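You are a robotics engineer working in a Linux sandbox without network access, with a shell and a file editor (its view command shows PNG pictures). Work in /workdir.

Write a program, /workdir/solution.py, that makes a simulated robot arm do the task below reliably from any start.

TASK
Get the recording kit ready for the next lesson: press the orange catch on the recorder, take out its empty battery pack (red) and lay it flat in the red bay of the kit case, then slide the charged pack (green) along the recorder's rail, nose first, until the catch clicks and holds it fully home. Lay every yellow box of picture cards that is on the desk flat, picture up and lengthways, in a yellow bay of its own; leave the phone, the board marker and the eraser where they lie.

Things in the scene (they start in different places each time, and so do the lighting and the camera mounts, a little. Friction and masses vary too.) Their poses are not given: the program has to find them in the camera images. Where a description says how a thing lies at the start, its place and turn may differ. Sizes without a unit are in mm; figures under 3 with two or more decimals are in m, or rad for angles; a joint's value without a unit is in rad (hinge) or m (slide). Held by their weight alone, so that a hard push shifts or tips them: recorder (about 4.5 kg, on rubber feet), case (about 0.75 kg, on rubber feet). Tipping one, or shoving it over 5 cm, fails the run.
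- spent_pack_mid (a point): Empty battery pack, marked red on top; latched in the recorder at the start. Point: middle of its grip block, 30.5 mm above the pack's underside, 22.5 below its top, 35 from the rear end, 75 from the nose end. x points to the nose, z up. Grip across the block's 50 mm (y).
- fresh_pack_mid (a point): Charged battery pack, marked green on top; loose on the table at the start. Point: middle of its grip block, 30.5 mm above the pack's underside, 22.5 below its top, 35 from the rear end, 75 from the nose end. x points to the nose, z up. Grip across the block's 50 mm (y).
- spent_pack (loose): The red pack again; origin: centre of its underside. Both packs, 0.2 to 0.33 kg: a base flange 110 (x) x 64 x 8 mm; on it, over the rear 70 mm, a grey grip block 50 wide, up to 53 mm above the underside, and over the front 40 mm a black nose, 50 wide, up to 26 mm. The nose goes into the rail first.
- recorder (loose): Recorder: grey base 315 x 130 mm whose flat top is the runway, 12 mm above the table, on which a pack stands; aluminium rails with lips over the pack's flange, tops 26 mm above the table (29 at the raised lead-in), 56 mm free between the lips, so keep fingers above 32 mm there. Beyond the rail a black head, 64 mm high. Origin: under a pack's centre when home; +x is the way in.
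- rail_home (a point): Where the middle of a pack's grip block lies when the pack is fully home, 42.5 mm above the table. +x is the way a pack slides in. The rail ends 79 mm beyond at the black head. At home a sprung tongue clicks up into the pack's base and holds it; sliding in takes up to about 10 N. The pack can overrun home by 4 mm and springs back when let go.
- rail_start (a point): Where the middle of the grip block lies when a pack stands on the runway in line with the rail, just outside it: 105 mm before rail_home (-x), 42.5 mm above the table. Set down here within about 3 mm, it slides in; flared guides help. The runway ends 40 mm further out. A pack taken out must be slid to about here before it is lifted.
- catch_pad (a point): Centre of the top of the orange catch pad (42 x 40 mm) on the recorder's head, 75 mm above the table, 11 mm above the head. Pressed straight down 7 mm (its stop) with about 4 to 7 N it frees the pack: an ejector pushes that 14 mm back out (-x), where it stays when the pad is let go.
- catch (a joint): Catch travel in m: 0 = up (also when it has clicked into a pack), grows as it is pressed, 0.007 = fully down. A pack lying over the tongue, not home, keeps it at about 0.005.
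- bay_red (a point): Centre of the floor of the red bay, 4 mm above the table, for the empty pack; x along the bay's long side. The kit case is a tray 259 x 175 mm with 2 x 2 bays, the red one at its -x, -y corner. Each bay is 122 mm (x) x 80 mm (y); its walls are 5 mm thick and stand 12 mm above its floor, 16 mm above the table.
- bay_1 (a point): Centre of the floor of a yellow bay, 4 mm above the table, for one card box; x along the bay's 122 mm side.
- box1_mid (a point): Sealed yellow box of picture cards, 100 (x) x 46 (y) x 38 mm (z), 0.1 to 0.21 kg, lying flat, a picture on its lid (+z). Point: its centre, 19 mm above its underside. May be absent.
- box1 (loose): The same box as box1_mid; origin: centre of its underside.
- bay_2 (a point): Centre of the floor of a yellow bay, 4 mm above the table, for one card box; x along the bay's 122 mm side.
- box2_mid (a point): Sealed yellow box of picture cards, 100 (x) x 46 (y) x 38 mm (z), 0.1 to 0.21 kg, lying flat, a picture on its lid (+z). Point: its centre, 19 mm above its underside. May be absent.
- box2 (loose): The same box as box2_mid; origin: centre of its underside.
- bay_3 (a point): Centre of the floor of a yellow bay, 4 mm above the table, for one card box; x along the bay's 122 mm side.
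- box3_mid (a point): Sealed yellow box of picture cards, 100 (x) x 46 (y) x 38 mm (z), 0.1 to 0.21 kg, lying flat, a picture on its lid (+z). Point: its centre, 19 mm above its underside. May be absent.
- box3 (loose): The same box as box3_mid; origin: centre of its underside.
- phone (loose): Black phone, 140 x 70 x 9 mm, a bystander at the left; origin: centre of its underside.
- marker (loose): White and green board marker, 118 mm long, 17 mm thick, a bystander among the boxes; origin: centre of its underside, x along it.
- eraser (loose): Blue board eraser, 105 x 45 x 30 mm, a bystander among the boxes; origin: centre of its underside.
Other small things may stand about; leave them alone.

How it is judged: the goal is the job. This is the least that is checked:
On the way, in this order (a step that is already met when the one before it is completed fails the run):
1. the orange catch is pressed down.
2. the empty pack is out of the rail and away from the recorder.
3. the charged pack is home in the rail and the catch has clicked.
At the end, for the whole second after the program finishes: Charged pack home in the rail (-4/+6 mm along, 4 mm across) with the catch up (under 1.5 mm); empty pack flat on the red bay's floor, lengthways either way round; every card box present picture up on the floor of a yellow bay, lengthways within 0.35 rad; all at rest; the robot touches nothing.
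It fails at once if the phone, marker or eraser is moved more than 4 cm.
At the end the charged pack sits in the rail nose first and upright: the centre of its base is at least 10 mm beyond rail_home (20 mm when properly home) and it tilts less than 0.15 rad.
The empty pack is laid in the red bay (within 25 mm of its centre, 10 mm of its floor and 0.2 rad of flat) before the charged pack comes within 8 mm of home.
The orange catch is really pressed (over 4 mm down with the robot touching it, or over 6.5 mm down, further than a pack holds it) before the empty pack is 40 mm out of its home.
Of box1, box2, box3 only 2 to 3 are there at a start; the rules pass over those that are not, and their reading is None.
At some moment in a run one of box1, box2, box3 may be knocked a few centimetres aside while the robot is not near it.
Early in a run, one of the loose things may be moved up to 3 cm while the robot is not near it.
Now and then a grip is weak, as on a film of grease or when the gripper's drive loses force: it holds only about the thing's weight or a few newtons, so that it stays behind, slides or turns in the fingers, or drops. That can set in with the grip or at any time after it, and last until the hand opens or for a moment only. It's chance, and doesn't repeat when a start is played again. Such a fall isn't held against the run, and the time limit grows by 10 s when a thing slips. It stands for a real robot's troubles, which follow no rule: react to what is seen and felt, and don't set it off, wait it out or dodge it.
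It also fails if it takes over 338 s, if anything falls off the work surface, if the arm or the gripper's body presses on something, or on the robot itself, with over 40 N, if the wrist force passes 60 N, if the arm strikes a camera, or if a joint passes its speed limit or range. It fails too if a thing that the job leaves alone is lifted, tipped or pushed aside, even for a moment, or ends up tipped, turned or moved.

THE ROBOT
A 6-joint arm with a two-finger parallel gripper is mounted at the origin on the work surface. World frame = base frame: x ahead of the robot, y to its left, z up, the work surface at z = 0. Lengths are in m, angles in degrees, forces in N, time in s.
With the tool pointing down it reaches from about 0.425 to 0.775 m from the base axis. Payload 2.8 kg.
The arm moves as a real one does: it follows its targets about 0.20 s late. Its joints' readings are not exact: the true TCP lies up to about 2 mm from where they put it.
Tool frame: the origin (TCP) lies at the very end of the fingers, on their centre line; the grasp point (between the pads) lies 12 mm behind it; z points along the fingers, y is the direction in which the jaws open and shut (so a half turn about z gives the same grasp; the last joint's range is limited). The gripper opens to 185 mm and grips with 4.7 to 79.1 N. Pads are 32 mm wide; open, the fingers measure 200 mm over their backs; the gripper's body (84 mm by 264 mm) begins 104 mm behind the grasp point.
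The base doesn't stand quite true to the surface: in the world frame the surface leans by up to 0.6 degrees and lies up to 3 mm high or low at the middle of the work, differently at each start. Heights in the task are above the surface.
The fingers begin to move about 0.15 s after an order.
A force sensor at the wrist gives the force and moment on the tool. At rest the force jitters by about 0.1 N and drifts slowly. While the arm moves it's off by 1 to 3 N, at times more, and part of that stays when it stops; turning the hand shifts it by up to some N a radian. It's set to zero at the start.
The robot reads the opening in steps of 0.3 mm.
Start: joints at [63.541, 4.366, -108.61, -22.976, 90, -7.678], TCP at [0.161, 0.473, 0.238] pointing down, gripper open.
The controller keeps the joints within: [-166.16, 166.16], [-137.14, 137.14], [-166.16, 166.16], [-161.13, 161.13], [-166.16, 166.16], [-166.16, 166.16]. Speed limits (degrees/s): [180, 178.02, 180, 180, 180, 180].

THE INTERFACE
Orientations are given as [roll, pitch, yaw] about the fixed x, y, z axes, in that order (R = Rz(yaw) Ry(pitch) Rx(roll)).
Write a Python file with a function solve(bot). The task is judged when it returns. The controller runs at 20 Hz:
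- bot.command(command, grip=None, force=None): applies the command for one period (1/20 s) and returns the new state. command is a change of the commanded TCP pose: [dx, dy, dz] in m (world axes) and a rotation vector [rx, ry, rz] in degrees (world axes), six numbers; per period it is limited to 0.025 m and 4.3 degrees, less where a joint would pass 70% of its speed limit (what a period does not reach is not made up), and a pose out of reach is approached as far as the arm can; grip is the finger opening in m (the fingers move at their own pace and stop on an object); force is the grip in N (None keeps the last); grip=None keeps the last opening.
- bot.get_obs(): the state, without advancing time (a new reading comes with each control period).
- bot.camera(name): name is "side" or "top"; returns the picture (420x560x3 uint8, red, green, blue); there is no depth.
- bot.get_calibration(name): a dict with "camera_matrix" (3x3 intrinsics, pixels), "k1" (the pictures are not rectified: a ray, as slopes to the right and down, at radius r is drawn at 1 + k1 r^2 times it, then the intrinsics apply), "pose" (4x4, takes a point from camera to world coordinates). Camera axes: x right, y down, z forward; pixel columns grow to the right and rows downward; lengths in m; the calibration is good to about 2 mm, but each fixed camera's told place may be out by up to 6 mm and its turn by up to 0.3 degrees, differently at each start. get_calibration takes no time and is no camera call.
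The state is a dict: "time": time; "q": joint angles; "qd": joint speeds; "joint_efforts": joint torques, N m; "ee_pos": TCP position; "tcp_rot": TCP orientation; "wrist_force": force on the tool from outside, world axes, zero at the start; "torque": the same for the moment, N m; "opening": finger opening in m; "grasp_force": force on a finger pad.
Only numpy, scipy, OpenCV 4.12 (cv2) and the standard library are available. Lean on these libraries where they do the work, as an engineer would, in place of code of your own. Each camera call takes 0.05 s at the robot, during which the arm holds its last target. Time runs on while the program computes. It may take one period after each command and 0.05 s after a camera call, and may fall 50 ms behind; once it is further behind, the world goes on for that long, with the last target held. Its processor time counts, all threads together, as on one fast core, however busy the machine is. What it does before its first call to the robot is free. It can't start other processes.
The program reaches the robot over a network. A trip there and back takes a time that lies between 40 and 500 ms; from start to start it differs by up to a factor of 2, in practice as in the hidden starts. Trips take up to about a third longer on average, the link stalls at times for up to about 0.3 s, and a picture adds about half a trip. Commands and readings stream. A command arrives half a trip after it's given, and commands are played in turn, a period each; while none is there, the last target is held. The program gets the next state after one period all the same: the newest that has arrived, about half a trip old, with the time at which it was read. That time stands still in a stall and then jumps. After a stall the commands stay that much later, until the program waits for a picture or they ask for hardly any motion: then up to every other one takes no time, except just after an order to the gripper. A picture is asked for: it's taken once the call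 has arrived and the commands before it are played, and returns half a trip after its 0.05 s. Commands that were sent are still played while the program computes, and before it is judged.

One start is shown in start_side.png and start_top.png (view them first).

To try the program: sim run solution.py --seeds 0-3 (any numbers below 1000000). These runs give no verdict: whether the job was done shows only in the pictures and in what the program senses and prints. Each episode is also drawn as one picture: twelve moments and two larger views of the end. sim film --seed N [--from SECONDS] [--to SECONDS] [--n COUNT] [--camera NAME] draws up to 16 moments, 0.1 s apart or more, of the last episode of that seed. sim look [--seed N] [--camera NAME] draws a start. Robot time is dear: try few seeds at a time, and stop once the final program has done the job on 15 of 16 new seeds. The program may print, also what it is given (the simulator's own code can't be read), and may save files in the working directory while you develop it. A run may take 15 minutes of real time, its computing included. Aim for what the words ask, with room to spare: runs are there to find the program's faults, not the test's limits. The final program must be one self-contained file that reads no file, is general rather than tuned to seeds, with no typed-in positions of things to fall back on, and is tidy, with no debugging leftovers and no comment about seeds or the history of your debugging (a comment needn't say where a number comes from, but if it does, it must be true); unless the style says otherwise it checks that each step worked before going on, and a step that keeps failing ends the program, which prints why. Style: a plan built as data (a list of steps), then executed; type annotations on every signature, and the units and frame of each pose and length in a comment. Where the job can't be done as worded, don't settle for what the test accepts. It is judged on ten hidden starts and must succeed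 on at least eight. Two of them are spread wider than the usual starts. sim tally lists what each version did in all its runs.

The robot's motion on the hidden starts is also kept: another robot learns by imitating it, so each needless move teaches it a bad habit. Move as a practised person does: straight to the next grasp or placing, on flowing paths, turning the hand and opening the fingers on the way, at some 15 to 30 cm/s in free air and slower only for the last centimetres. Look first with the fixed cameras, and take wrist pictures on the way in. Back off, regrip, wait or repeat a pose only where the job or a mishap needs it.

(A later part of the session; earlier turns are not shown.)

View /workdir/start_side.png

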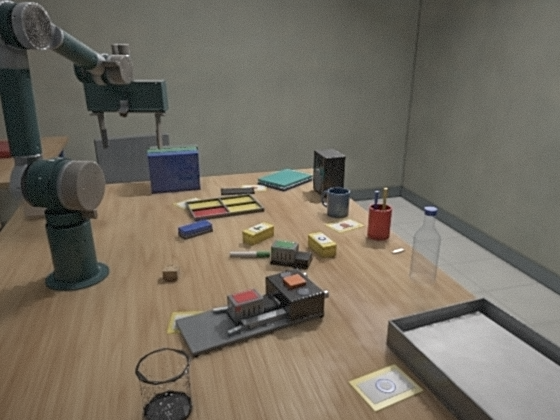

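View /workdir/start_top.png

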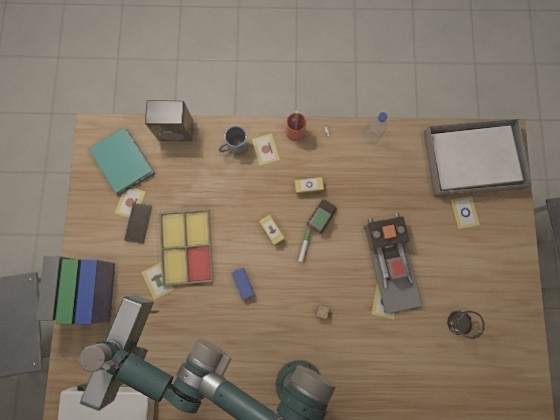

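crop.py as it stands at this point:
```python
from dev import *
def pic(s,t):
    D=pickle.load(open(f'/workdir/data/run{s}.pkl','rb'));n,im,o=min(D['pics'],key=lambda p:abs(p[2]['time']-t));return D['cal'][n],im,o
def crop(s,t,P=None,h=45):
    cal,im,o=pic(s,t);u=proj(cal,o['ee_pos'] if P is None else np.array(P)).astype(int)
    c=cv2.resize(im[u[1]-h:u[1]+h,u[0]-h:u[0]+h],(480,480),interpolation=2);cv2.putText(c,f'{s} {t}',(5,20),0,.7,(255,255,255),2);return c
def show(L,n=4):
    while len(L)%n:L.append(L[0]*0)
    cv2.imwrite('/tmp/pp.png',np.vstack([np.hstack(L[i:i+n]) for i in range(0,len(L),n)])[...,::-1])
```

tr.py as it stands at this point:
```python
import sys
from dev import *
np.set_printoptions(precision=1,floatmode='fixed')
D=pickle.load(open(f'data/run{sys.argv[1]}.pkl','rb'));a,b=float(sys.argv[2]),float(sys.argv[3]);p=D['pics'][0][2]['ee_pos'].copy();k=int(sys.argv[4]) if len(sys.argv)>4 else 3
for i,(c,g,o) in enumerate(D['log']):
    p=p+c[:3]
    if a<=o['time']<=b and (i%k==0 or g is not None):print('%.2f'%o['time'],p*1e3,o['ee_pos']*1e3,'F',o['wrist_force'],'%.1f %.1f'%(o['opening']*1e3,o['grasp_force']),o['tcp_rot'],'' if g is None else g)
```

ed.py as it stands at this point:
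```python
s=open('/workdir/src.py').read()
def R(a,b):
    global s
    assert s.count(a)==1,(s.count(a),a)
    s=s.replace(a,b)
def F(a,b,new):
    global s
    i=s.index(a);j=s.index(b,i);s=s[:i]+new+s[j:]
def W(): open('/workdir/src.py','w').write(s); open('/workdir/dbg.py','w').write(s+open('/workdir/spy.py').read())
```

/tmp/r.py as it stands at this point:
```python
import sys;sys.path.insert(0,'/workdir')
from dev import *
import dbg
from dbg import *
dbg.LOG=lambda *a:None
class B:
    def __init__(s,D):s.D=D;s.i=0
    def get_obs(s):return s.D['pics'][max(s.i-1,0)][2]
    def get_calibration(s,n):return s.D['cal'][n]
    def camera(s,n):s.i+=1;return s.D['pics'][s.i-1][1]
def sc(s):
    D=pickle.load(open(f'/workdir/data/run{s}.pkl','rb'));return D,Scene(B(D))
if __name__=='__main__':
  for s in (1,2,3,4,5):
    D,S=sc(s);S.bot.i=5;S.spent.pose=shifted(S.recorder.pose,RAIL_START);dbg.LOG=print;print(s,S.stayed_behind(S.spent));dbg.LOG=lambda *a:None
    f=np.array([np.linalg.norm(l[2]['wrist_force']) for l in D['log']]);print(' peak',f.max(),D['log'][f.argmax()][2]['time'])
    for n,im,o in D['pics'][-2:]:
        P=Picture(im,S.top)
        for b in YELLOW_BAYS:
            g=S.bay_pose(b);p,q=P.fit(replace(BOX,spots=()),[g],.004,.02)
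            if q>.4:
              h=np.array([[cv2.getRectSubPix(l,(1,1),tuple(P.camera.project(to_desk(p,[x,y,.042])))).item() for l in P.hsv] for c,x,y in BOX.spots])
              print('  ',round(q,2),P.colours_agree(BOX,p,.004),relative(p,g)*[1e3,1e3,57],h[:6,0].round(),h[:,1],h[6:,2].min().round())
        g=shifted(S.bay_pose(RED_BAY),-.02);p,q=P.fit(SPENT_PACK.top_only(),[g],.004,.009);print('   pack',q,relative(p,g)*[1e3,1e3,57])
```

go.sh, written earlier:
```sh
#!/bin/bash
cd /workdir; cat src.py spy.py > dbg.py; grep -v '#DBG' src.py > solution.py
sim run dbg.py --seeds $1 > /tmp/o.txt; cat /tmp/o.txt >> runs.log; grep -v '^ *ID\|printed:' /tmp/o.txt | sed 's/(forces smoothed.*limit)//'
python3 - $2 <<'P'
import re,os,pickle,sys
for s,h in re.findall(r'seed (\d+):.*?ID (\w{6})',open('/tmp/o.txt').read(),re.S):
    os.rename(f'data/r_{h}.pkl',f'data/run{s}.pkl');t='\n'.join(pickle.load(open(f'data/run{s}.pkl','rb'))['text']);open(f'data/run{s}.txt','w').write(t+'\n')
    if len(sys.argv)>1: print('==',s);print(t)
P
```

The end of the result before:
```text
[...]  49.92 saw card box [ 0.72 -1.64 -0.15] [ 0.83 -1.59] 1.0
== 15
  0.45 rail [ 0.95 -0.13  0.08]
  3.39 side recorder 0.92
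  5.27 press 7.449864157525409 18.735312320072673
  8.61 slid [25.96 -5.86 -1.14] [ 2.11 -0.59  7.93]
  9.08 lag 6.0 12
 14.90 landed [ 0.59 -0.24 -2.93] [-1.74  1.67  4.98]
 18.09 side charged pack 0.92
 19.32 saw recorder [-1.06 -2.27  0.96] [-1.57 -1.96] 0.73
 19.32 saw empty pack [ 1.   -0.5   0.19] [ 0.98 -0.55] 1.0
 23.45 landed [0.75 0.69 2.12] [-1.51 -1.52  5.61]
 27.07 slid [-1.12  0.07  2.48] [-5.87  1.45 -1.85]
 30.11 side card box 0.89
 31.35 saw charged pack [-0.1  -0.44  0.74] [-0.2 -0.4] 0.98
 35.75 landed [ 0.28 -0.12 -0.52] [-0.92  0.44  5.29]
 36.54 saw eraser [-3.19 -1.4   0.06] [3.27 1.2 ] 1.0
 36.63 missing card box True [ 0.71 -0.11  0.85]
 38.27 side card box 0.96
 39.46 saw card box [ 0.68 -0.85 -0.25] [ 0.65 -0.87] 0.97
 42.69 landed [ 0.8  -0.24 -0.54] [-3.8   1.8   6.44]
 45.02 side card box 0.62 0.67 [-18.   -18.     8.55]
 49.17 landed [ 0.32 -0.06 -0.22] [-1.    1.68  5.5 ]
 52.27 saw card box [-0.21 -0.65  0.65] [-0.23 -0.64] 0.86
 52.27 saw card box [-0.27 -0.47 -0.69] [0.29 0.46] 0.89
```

```bash
cd /workdir; python3 -c "
from crop import *
show([crop(14,0.4,(.5,-.28,.03),55),crop(14,22.8),crop(14,30.3,(.4,-.3,.03)),crop(14,49.9,(.5,.3,.03)),crop(13,51.7,(.5,.38,.03)),crop(12,30.3,(.45,-.26,.03)),crop(10,43.5,(.5,-.34,.03)),crop(14,20.3,(.43,-.1,.03),25)])"; grep 'plate\|grip\|pick' data/run14.txt; python3 tr.py 14 7.8 10 4; python3 tr.py 14 23.8 28 3; python3 tr.py 14 45 47.6 4; python3 tr.py 12 25.4 28 3; grep 'plate\|touch' data/run10.txt
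```

View /tmp/pp.png

```text
  0.21 plate [-4.47  4.54  0.04] [-4.47  4.54] 0.89
  6.44 plate [3.21 1.45 0.23] [-0.96  5.73] 1.0
  6.44 pick empty pack [ 0.44 -0.3   0.19] Grip(along=0.01, height=0.026, width=0.05, force=25.0, gap=0.012, turn=0.0) [ 0.45 -0.3   0.04  0.19]
  8.14 plate [0.56 0.51 0.12] [-0.71  5.68] 0.98
  8.14 gripped 53.7 [0.03 0.12 0.12] [ 0.34  0.2  -0.57]
 10.16 plate [-0.28  0.95 -0.52] [-1.23  6.  ] 0.72
 12.30 plate [-2.68  1.35  0.03] [-3.44  6.12] 0.64
 12.49 pick empty pack [ 0.35 -0.32  0.19] Grip(along=0.01, height=0.026, width=0.05, force=25.0, gap=0.012, turn=0.0) [ 0.36 -0.32  0.04  0.19]
 14.12 plate [0.42 0.88 0.13] [-0.62  6.27] 0.8
 14.12 gripped 49.9 [ 0.05 -0.1  -0.15] [ 1.33 -0.49 -1.42]
 20.28 plate [-0.77 -0.37  0.1 ] [-3.75  5.46] 1.0
 20.52 pick charged pack [ 0.43 -0.11  1.09] Grip(along=0.01, height=0.026, width=0.05, force=25.0, gap=0.014, turn=0.0) [ 0.43 -0.11  0.03  1.09]
 23.93 plate [ 1.57 -2.13  0.63] [-0.27  3.56] 0.69
 23.98 gripped 49.9 [ 1.06 -0.35  0.28] [-1.03 -0.23  1.3 ]
 28.02 plate [10.65  3.04 -0.14] [9.66 8.66] 0.75
 30.32 plate [-3.07  0.53  0.34] [-3.16  5.88] 0.72
 30.46 pick charged pack [ 0.36 -0.31  0.19] Grip(along=0.01, height=0.026, width=0.05, force=25.0, gap=0.012, turn=0.0) [ 0.37 -0.32  0.04  0.19]
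 32.14 plate [0.39 0.07 0.17] [-0.6   6.16] 0.81
 32.14 gripped 50.2 [ 0.12 -0.28 -0.03] [-0.86  0.11  1.04]
 35.09 plate [ 0.28 -0.81 -0.09] [-0.79  5.6 ] 0.98
 35.19 pick card box [ 0.68 -0.03  2.18] Grip(along=0.0, height=0.016, width=0.046, force=18.0, gap=0.014, turn=0.0) [ 0.68 -0.04  0.02 -0.96]
 38.61 plate [ 0.48 -0.12  0.08] [-1.5   6.78] 0.97
 38.61 gripped 45.9 [0.46 0.17 0.05] [0.86 1.74 1.05]
 42.23 plate [-0.62 -0.91  0.28] [-3.47  5.62] 0.98
 42.28 pick card box [0.68 0.18 0.82] Grip(along=0.0, height=0.016, width=0.046, force=18.0, gap=0.014, turn=0.0) [0.68 0.17 0.02 0.82]
 45.06 plate [-0.74 -1.18  0.08] [-3.44  5.6 ] 1.0
 45.06 gripped 45.9 [0.49 0.06 0.02] [-1.46 -0.06  2.07]
 47.48 plate [-0.62 -0.34  0.11] [-4.02  5.87] 1.0
 49.92 plate [ 0.11 -0.28  0.15] [-3.36  4.93] 1.0
7.80 [ 449.7 -302.6   37.3] [ 450.1 -301.5   51.6] F [-0.9  0.6 -0.7] 73.9 0.0 [-179.8    0.1   10.5] 
8.31 [ 442.4 -304.0   37.3] [ 450.3 -302.5   39.0] F [-1.5  1.4  4.1] 49.9 25.0 [179.9  -0.1  10.7] 
8.51 [ 425.1 -307.2   37.4] [ 449.2 -302.7   38.4] F [1.8 0.0 2.0] 49.9 22.7 [179.9  -0.1  10.8] 
8.72 [ 407.9 -310.4   37.5] [ 436.4 -304.0   36.1] F [1.9 0.5 0.9] 49.9 25.0 [-179.8    0.1   10.8] 
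8.89 [ 390.6 -313.7   37.4] [ 421.4 -306.3   36.2] F [ 0.4  0.4 -4.7] 49.9 25.0 [-179.8    0.2   10.7] 
9.10 [ 373.3 -316.9   37.1] [ 404.1 -309.4   36.6] F [  1.1   1.3 -10.5] 49.9 25.0 [-179.8    0.2   10.7] 
9.30 [ 360.3 -319.3   36.8] [ 389.3 -313.1   37.6] F [  1.2   1.4 -10.1] 49.9 25.0 [-179.9    0.0   10.8] 
9.82 [ 357.0 -319.9   36.5] [ 358.8 -319.6   37.7] F [-0.3  0.5 -3.0] 49.9 25.0 [180.0  -0.0  10.7] 0.064
24.07 [ 432.8 -109.0   28.1] [ 434.0 -109.0   26.5] F [-1.3  0.6  5.5] 49.9 24.9 [179.8   0.0  62.5] 
24.23 [ 432.5 -109.6   46.1] [ 434.0 -109.0   26.5] F [-2.2  1.0  7.7] 49.9 24.9 [179.8   0.0  62.5] 
24.38 [ 426.3 -127.1   67.8] [ 432.3 -108.3   26.7] F [-0.1  0.4 -3.5] 49.9 25.0 [-179.9    0.0   62.5] 
24.52 [ 412.9 -164.5   77.9] [ 428.1 -107.2   34.0] F [-0.4  1.5 -4.3] 49.9 25.0 [-179.3    0.1   62.4] 
24.68 [ 398.4 -205.1   79.3] [ 426.1 -118.2   55.3] F [ 0.1  1.0 -2.3] 49.9 25.0 [-179.6    0.1   59.9] 
24.82 [ 383.9 -245.7   79.2] [ 417.6 -146.4   70.7] F [ 0.0  0.7 -2.1] 49.9 25.0 [-179.8    0.0   53.1] 
24.97 [ 369.7 -285.4   74.3] [ 405.2 -181.4   76.1] F [ 1.0  0.7 -1.7] 49.9 25.0 [-179.8    0.1   44.5] 
25.12 [ 360.4 -311.4   61.4] [ 390.5 -223.5   78.9] F [ 0.2  0.3 -2.3] 49.9 25.0 [-179.9    0.0   34.2] 
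25.27 [ 357.5 -319.3   48.6] [ 377.6 -261.3   77.6] F [ 1.0  0.4 -2.8] 49.9 25.0 [180.0   0.0  25.0] 
25.38 [ 357.2 -320.4   43.1] [ 367.0 -286.7   70.4] F [-0.9 -1.9 -3.8] 49.9 25.0 [-179.8    0.1   18.7] 
25.57 [ 357.1 -320.6   41.1] [ 357.5 -310.1   54.2] F [-1.1 -0.9 -4.0] 49.9 25.0 [-179.6    0.2   12.8] 
25.71 [ 357.1 -320.6   39.8] [ 356.3 -315.6   47.7] F [-0.4  0.4 -3.1] 49.9 25.0 [-179.7    0.2   11.5] 
25.86 [ 357.1 -320.6   39.1] [ 357.1 -318.5   44.7] F [-0.2  0.5 -2.6] 49.9 25.0 [-179.9    0.1   11.1] 
26.03 [ 357.1 -320.6   38.4] [ 357.5 -319.7   42.2] F [-0.4  0.3 -2.8] 49.9 25.0 [180.0   0.0  10.9] 
26.16 [ 357.1 -320.6   37.6] [ 357.6 -320.3   41.3] F [-0.3  0.4 -2.7] 49.9 25.0 [180.0  -0.0  10.8] 
26.32 [ 357.1 -320.6   36.9] [ 357.8 -320.7   40.4] F [ 0.1  0.5 -3.0] 49.9 25.0 [179.9  -0.0  10.8] 
26.48 [ 357.1 -320.6   36.1] [ 357.9 -321.0   39.8] F [-0.3  0.3 -2.9] 49.9 25.0 [179.9  -0.0  10.8] 
26.62 [ 357.1 -320.6   35.4] [ 358.3 -321.4   39.4] F [-0.6  0.9  1.2] 49.9 25.0 [179.8  -0.1  10.8] 
26.75 [ 361.3 -321.1   37.9] [ 358.8 -321.7   39.3] F [-1.9  1.9  8.0] 49.9 24.9 [179.8  -0.2  10.8] 
26.93 [ 370.0 -319.4   38.1] [ 359.4 -322.3   39.3] F [-3.3  3.3 15.4] 49.9 24.9 [179.6  -0.3  10.8] 
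27.08 [ 378.7 -317.6   38.3] [ 359.5 -322.4   39.3] F [-3.4  3.1 18.1] 49.9 24.9 [179.6  -0.3  10.7] 
27.22 [ 387.4 -315.9   38.6] [ 361.3 -322.5   39.3] F [-1.9 -0.1  2.8] 49.9 25.0 [179.8  -0.2  10.4] 
27.38 [ 396.0 -314.2   38.7] [ 366.5 -321.4   39.0] F [-28.7   9.5  27.9] 49.9 25.0 [179.8   0.3  10.4] 
27.52 [ 373.8 -319.9   37.7] [ 375.4 -318.4   38.7] F [-12.5  12.0  15.7] 49.9 25.0 [180.0   0.1  10.5] 
27.61 [ 366.3 -321.8   37.3] [ 380.4 -316.8   38.7] F [-17.3  16.8  23.5] 49.9 25.0 [-180.0    0.1   10.6] 0.064
45.16 [682.3 174.6  17.3] [683.0 175.0  15.5] F [-2.2 -0.1  3.8] 45.9 18.0 [179.9  -0.1  47.2] 
45.36 [682.2 174.7  44.6] [683.1 175.0  15.5] F [-2.6 -0.2  5.4] 45.9 18.0 [179.9  -0.1  47.2] 
45.55 [668.0 196.7  72.9] [679.8 174.5  18.6] F [-0.0  0.2 -3.1] 45.9 18.0 [-179.7    0.4   47.2] 
45.74 [637.7 243.7  81.3] [678.5 175.5  46.6] F [ 1.6 -1.3 -1.2] 45.9 18.0 [-179.8    0.3   46.0] 
45.95 [606.7 291.8  80.5] [665.8 203.8  75.9] F [ 0.2 -0.3 -0.0] 45.9 18.0 [179.8  -0.4  38.5] 
46.14 [578.8 335.1  66.4] [636.1 246.5  80.8] F [ 0.3  0.2 -1.0] 45.9 18.0 [-180.0    0.1   28.1] 
46.35 [571.4 346.6  37.0] [605.6 295.0  79.1] F [ 0.1 -0.0 -1.6] 45.9 18.0 [180.0   0.1  16.0] 
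46.55 [571.4 346.6  24.3] [583.5 332.7  66.5] F [-0.6  2.0 -0.9] 45.9 18.0 [-179.9   -0.4    7.3] 
46.75 [571.4 346.6  21.1] [575.0 343.0  40.2] F [-0.5 -0.2 -2.5] 45.9 18.0 [-180.0   -0.1    4.4] 
46.93 [571.4 346.6  19.7] [573.1 345.1  27.4] F [-0.4  0.2 -2.9] 45.9 18.0 [180.0  -0.0   3.9] 
47.15 [572.6 345.6  23.2] [573.5 346.9  24.5] F [-3.5 -1.8  8.4] 45.9 18.0 [-179.9   -0.3    3.9] 0.06
25.52 [473.1   2.6  33.2] [474.2   3.0  27.2] F [-2.7 -0.0  5.9] 49.9 24.9 [179.9  -0.0  75.3] 
25.68 [472.4  -1.9  55.4] [474.2   3.0  27.2] F [-3.0  0.0  7.3] 49.9 24.9 [179.8  -0.0  75.3] 
25.82 [468.0 -28.4  72.6] [470.8   3.4  28.3] F [-0.5  0.3 -4.2] 49.9 24.9 [-179.6    0.0   75.3] 
25.98 [462.3 -63.5  78.6] [468.7   1.9  41.5] F [-0.2  0.9 -3.0] 49.9 24.9 [-179.4    0.1   74.8] 
26.09 [456.5 -98.7  79.3] [468.1  -6.3  54.3] F [ 0.8  1.9 -3.0] 49.9 24.9 [-179.5    0.0   71.9] 
26.26 [ 450.8 -133.9   79.3] [464.9 -35.2  70.3] F [ 0.0  1.7 -1.4] 49.9 24.9 [-179.8    0.0   62.5] 
26.43 [ 445.0 -169.0   79.3] [458.8 -72.0  75.9] F [-0.1  1.5 -3.3] 49.9 24.9 [-179.7    0.1   50.4] 
26.57 [ 439.2 -204.2   76.9] [ 452.8 -106.6   76.9] F [-0.3  0.4 -2.2] 49.9 24.9 [-179.7    0.2   38.9] 
26.73 [ 434.2 -234.7   68.2] [ 447.7 -143.7   79.3] F [ 0.2  1.8 -1.7] 49.9 24.9 [-179.9    0.0   26.7] 
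26.86 [ 431.6 -250.7   54.3] [ 443.2 -173.0   79.2] F [ 0.7  0.5 -1.6] 49.9 24.9 [-180.0    0.0   17.1] 
27.01 [ 431.1 -253.9   46.2] [ 436.9 -206.4   74.6] F [ 1.4  0.1 -1.8] 49.9 24.9 [-179.8    0.2    5.9] 
27.15 [ 431.0 -254.4   43.1] [ 432.2 -231.5   65.2] F [ 0.4 -0.2 -1.5] 49.9 24.9 [-179.8    0.2   -2.3] 
27.31 [ 431.0 -254.5   41.6] [ 429.1 -245.7   52.5] F [ 0.3  0.5 -2.8] 49.9 24.9 [-179.7    0.4   -7.1] 
27.48 [ 429.3 -248.3   48.4] [ 430.1 -251.2   45.8] F [ 0.3  1.5 -2.6] 49.9 24.9 [-179.8    0.2   -8.8] 0.064
27.95 [ 429.3 -248.3   49.7] [ 431.3 -251.4   50.1] F [0.1 1.2 0.4] 63.0 0.0 [179.9  -0.4  -9.5] 
  0.27 plate [ 0.14  0.87 -0.29] [0.14 0.87] 1.0
  5.43 plate [ 0.02 -2.96 -0.24] [ 0.24 -2.13] 0.83
  5.43 touch [580.03 348.03   2.32] expected 0.0
  7.38 plate [ 1.14 -0.66 -0.34] [ 1.23 -1.55] 0.84
 14.04 touch [ 438.91 -385.46    3.86] expected 0.7
 14.68 plate [ 0.91  4.59 -0.45] [-0.87  2.12] 0.98
 18.34 plate [-0.06  1.04 -0.17] [-0.6   1.14] 1.0
 25.02 plate [ 0.78 -0.91 -0.56] [ 1.04 -1.02] 0.86
 29.82 plate [-0.05  0.55  0.09] [-0.23  0.77] 0.92
 33.67 touch [ 439.52 -302.88    1.72] expected 3.5
 34.22 plate [ 0.16  0.79 -0.26] [-0.7   1.86] 1.0
 37.80 plate [-1.93  0.3  -0.29] [-2.9   0.63] 0.81
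 40.55 touch [ 566.27 -290.71    3.3 ] expected 2.7
 41.10 plate [ 0.17  0.2  -0.26] [-1.19  1.41] 1.0
 43.51 plate [ 0.55 -0.03 -0.38] [-0.4   1.57] 0.94
```

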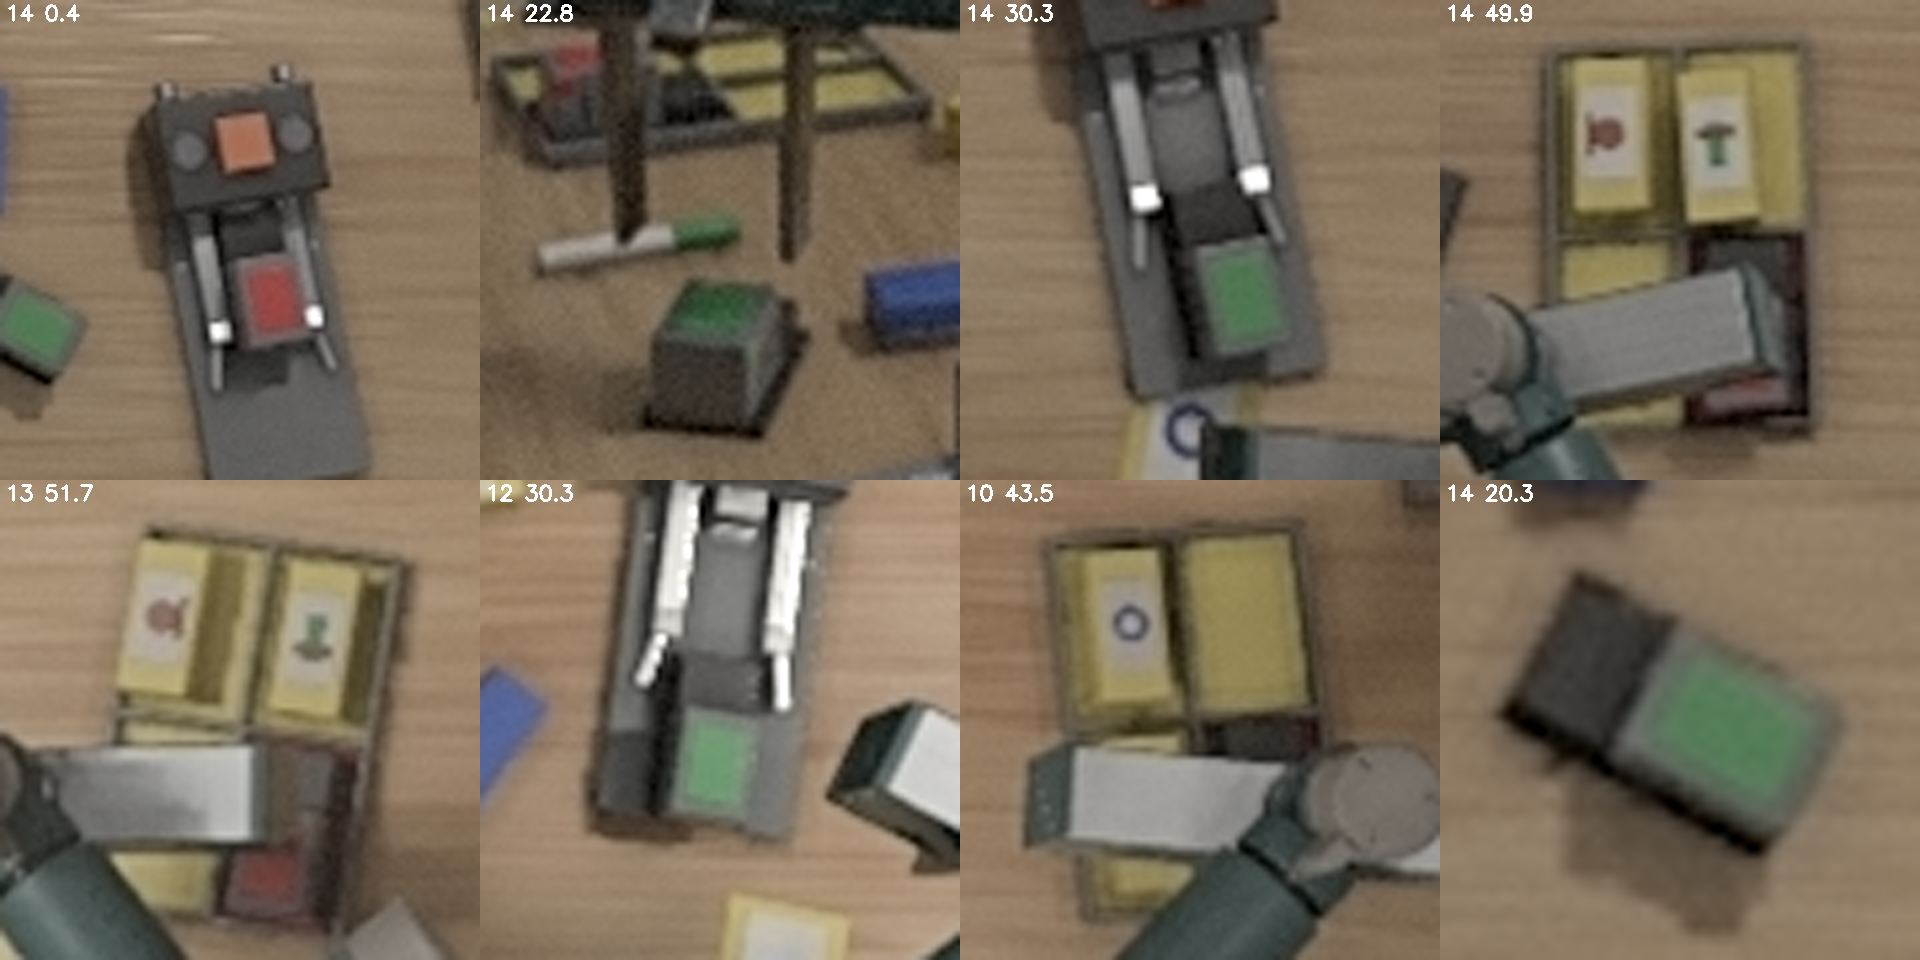

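```bash
cd /workdir; python3 - <<'E'
from ed import *
R("min(top[2] - end[2], 0.04) * (1 - np.sqrt((away / bend).clip(0, 1))) ** 2","dip * (1 - np.sqrt((away / bend).clip(0, 1))) ** 2")
R("        across[:, 2] -= dip","        dip = min((top[2] - end[2]) / 2, 0.04)\n        across[:, 2] -= dip")
R("max(tallest + HEADROOM + hang, goal[2] + 0.012)","max(tallest + HEADROOM + hang, goal[2] + (0.055 if self.load else 0.02))")
R("7.0 * np.maximum(even[-1]","5.0 * np.maximum(even[-1]")
R("    limit[0] = 0.0\n","    limit = np.minimum(limit, 0.02 + 25 * speed * even)\n    limit[0] = 0.0\n")
R("It starts from rest, keeps under speed (m/s), eases off in bends and comes down gently to","It sets off gently, keeps under speed (m/s), eases off in bends and comes down gently to")
R('''        arm.relax()
        if np.hypot(*gap[:2]) > 0.01 or gap[2] > 0.006 + doubt / 2:
            raise StepFailed(f"the {self.load.name} met something before it was down")
''','''        if np.hypot(*gap[:2]) > 0.01 or gap[2] > 0.006 + doubt / 2:
            arm.relax()
            raise StepFailed(f"the {self.load.name} met something before it was down")
        arm.tick(goal + np.append((gap[2] + 0.0003) * UP, 0.0))     # takes the pressure off
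''')
R('''            pack.pose, free = start, hanging + 3.0 * UP
''','''            pack.pose, free = start, hanging + 3.0 * UP
            arm.pause(0.25)     # the arm springs back into line
''')
R('''        for _ in range(3):
            arm.tick(arm.hand)
''','''        arm.pause(0.15)
''')
R('''    def run(''','''    def pause(self, seconds: float) -> None:
        """Hold still."""
        self.wait(lambda: False, seconds)

    def run(''')
R("RAIL_START = -0.108","RAIL_START = -0.111")
R('''        self.sight_hand(picture)
        missing''','''        if apart(self.bot.get_obs()["ee_pos"], hand) < 0.003:
            self.sight_hand(picture)
        missing''')
R("if score < 0.7:\n            return\n","if score < 0.74:\n            return\n")
F("        side = -np.sign","    # Questions",'''        lags = np.arange(-0.008, 0.023, 0.001)      # m

        def in_place(edge: Array, colour: Array) -> bool:
            points = to_desk(pack.pose, edge + lags[:, None, None] * [1, 0, 0] + RUNWAY_Z * UP)
            level = picture.sample(self.side.project(points)).mean(axis=1) @ colour
            rise = level[6:] - level[:-6]
            LOG("lag %.1f %.0f" % (lags[3 + rise.argmax()] * 1e3, rise.max()))  #DBG
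            return rise[lags[3:-3] < 0.0085].max() > max(8.0, 0.7 * rise.max())

        y = 0.025 * np.sign(relative(self.side.place, pack.pose)[:2].prod())
        skyline = np.linspace([-0.035, y, 0.025], [-0.035, y, 0.047], 8)
        label_end = np.linspace([-0.028, -0.012, 0.053], [-0.028, 0.012, 0.053], 8)
        return not (in_place(skyline, -np.array(WARM)) or in_place(label_end, np.array(RED)))

''')
R('''            thing.seen = bool(poses)
            if poses:
                thing.pose = min(poses, key=partial(apart, thing.pose))
                self.follow(picture, thing, thing.shape.needed)
''','''            if poses:
                thing.pose, thing.seen = min(poses, key=partial(apart, thing.pose)), False
                self.follow(picture, thing, thing.shape.needed)
            thing.seen = bool(poses) or thing is self.case      # a full case shows little of itself
''')
R('''in self.things
                if not thing.seen and thing not in (self.case, *self.bystanders)]''','''in self.things if not thing.seen and thing not in self.bystanders]''')
W()
E
python3 - <<'E'
import sys;sys.path.insert(0,'/tmp')
from r import *
for s in [*range(1,12),13,14,15]:
    D,S=sc(s)
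    for i in (3,4): S.bot.i=i;S.sight_hand(Picture(S.bot.camera('top'),S.top))
    print(s,end=':')
    for e in (0,.006,.01,.015,.025,.04): S.bot.i=5;print(int(S.stayed_behind(S.spent,.01+e)),end='')
    print(end=' ')
E
sim film --seed 14 --from 46.6 --to 51 --n 6 --camera side
./go.sh 16-21 v | grep -v 'plate\| pick \|touch \|gripped\|STEP\|drawn\| side \|press \|rail \['
```

```text
1:001111 2:011111 3:011111 4:001111 5:011111 6:011111 7:011111 8:011111 9:011111 10:011111 11:011111 13:001111 14:111111 15:011111 picture: /workdir/pics/part_0_14.png
seed 16: ran (58.48 s, 0.74 s of it while the program computed)
  peaks : {'wrist_N': 24.05, 'joint_speed': 0.42}
    Trying to lay a card box in a yellow bay: the card box slipped out of the fingers.
    The kit is ready.
seed 17: ran (51.39 s, 0.49 s of it while the program computed)
  peaks : {'wrist_N': 32.23, 'joint_speed': 0.4}
    The kit is ready.
seed 18: ran (53.31 s, 0.69 s of it while the program computed)
  peaks : {'wrist_N': 30.75, 'joint_speed': 0.56}
    The kit is ready.
seed 19: ran (59.33 s, 0.66 s of it while the program computed)
  peaks : {'wrist_N': 28.98, 'joint_speed': 0.58}
    The kit is ready.
seed 20: ran (58.69 s, 0.38 s of it while the program computed)
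  peaks : {'wrist_N': 28.67, 'joint_speed': 0.41}
    Trying to lay a card box in a yellow bay: the card box slipped out of the fingers.
    The kit is ready.
seed 21: ran (52.12 s, 0.51 s of it while the program computed)
  peaks : {'wrist_N': 22.64, 'joint_speed': 0.51}
    Trying to lay the empty pack in the red bay: the empty pack slipped out of the fingers.
    The kit is ready.
6 run
== 16
  7.61 saw charged pack [-0.01 -0.01  0.02] [-0.01 -0.01] 0.82
  7.61 missing charged pack True [ 0.53 -0.03  0.2 ]
 11.62 slid [21.2  -1.42 -0.14] [0.72 0.38 4.75]
 12.04 lag 3.0 22
 17.54 landed [ 0.49  0.49 -0.09] [-1.04 -1.51  4.96]
 22.25 saw empty pack [ 0.3   1.03 -0.98] [0.19 1.05] 1.0
 26.04 landed [ 0.56 -0.06  0.85] [-0.34  1.89  5.48]
 29.75 slid [-1.47  0.94  0.71] [-12.05   3.53   5.16]
 34.59 saw charged pack [0.18 0.51 0.64] [0.22 0.49] 0.98
 38.23 landed [0.58 0.68 0.25] [-1.72 -1.38  4.55]
 42.64 saw kit case [ 0.14 -2.61  0.35] [ 0.4  -2.59] 0.8
 42.64 saw card box [ 0.99  1.2  -1.34] [0.86 1.29] 0.97
 44.20 saw kit case [ 0.24 -2.95  0.37] [ 0.54 -2.91] 0.73
 46.65 saw card box [-6.1  -6.58  2.22] [ 0.79 -8.94] 1.0
 50.01 saw kit case [ 0.05 -2.6   0.35] [ 0.32 -2.58] 0.8
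 53.59 landed [0.47 0.79 0.64] [-1.5 -1.9  5. ]
 56.95 saw card box [ 1.59 -1.29 -0.65] [ 1.72 -1.12] 0.75
== 17
  9.74 slid [28.34 -1.91 -0.79] [2.24 0.01 5.53]
 10.23 lag 3.0 24
 16.88 landed [ 0.23 -0.17 -4.93] [-0.3   1.68  4.36]
 22.57 saw empty pack [ 0.2  -1.11 -0.14] [ 0.23 -1.1 ] 1.0
 25.54 landed [0.34 0.32 0.22] [-0.37 -0.86  4.45]
 29.18 slid [-2.39  0.08 -0.03] [-14.69  -2.08   7.65]
 33.68 saw charged pack [ 0.22 -0.8  -0.2 ] [ 0.17 -0.81] 1.0
 37.49 landed [ 0.31 -0.14  0.03] [-1.38  2.28  4.73]
 38.09 saw eraser [-10.27  -1.19   8.62] [-10.11  -2.15] 1.0
 38.14 saw card box [ 0.03 -0.01 -0.09] [0.03 0.  ] 0.96
 38.14 missing card box True [ 0.63 -0.05  0.33]
 42.33 saw card box [ 1.21 -1.51  0.47] [ 1.25 -1.47] 0.99
 46.12 landed [ 0.2  -0.02  0.03] [-0.7   1.76  4.26]
 49.80 saw card box [ 1.2  -1.4   0.74] [ 1.25 -1.36] 0.85
== 18
  8.09 saw card box [-0.01 -0.   -0.05] [-0.   -0.01] 0.9
  8.09 missing card box True [ 0.64 -0.09  1.11]
 12.04 slid [27.12 -5.05 -1.04] [ 0.87 -0.08  0.82]
 12.60 lag 5.0 51
 17.91 landed [0.31 0.35 0.36] [-0.84 -1.26  5.29]
 22.58 saw empty pack [-0.46  1.07  2.45] [-0.48  1.06] 1.0
 26.82 landed [ 0.3  -0.22 -1.66] [-0.52  1.25  5.  ]
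 30.51 slid [-2.17  0.29 -1.24] [-11.47   3.89   7.9 ]
 35.42 saw charged pack [-0.12  0.68 -0.93] [0.02 0.69] 1.0
 39.59 landed [ 0.4   0.53 -0.36] [-1.57 -1.87  6.03]
 44.23 saw card box [-0.18  3.11  0.08] [-0.25  3.1 ] 0.74
 48.12 landed [ 0.46  0.45 -0.73] [-2.06 -1.99  7.16]
 51.77 saw card box [-0.14 -3.2  -1.5 ] [0.07 3.2 ] 0.82
== 19
 10.98 slid [14.45 -2.33 -0.33] [ 1.05 -0.43 -0.79]
 11.32 lag 3.0 20
 15.93 landed [0.45 0.62 1.28] [-1.13 -1.66  5.2 ]
 16.72 saw card box [0. 0. 0.] [-0.  0.] 0.93
 16.72 missing card box True [0.38 0.13 1.51]
 20.81 saw empty pack [-0.15  0.23  0.83] [-0.15  0.23] 1.0
 24.78 landed [ 0.64  0.17 -0.16] [-1.19  0.5   5.41]
 28.49 slid [-1.7   0.8   0.16] [-17.76   5.2   15.8 ]
 32.25 saw charged pack [ 0.18  0.15 -1.36] [0.21 0.1 ] 1.0
 36.24 landed [0.6  0.58 0.51] [-2.31 -1.78  6.12]
 40.46 saw kit case [ 0.37 -2.14  0.62] [ 0.4  -2.14] 0.73
 40.46 saw card box [-0.46  1.68  2.2 ] [ 0.49 -1.67] 0.83
 45.68 landed [ 0.2   0.45 -5.41] [-0.01  0.43  2.25]
 50.49 saw kit case [ 0.47 -3.5   1.44] [ 0.52 -3.49] 0.64
 50.49 saw card box [ 0.27 -1.46  0.22] [ 0.29 -1.45] 0.9
 54.55 landed [0.6  0.65 0.19] [-1.43 -1.85  4.96]
 57.86 saw card box [-0.68 -0.07 -0.55] [0.67 0.08] 0.89
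== 20
  6.86 saw kit case [-20.8   -6.62  -0.33] [-19.59  -9.63] 0.98
 10.53 slid [14.47  1.44  0.55] [ 0.61 -0.81 -3.68]
 10.83 lag 3.0 35
 16.59 landed [ 0.45  0.59 -2.43] [-1.   -1.87  5.68]
 21.64 saw empty pack [-0.89 -1.38  0.03] [-0.68 -1.5 ] 1.0
 25.89 landed [ 0.43 -0.01 -0.86] [-0.46  1.15  5.83]
 29.58 slid [-1.9   0.58 -0.45] [-20.11   6.48  14.02]
 33.91 saw charged pack [ 0.25 -1.27 -0.03] [ 0.26 -1.27] 0.98
 37.73 landed [0.76 0.8  0.52] [-1.61 -1.31  5.33]
 41.83 saw card box [ 0.76 -0.32 -0.43] [ 0.79 -0.21] 1.0
 45.62 saw card box [-5.2   8.53 -0.98] [-0.03 -9.99] 0.99
 54.02 landed [ 0.13  0.58 -5.36] [-0.5   0.74  2.89]
 57.23 saw card box [ 1.43  1.39 -0.25] [-1.22 -1.58] 1.0
== 21
  9.24 slid [28.94 -5.69 -0.31] [ 0.46  0.31 -0.69]
 12.21 saw empty pack [-1.27 -2.32 -1.8 ] [-1.71 -2.01] 1.0
 12.21 missing empty pack True [0.51 0.35 6.05]
 16.02 slid [21.92 -5.48  0.86] [ 2.06 -0.14  7.12]
 16.36 lag 4.0 47
 20.93 landed [0.58 0.3  3.12] [-0.97  1.3   4.29]
 25.12 saw empty pack [ 0.07 -1.11 -0.11] [-0.06 -1.12] 1.0
 28.52 landed [0.78 0.75 0.99] [-1.11 -1.73  6.5 ]
 32.77 slid [-1.89  0.59  0.16] [-10.6    0.26   1.77]
 36.62 saw charged pack [ 0.36  0.73 -0.32] [0.51 0.64] 1.0
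 39.99 landed [0.37 0.22 1.33] [-0.96  1.24  4.01]
 44.04 saw card box [ 0.38 -0.6   0.06] [ 0.31 -0.64] 0.99
 47.48 landed [0.54 0.3  0.43] [-1.99  1.04  4.49]
 50.60 saw card box [-12.66   6.79   2.63] [11.78 -8.22] 1.0
```

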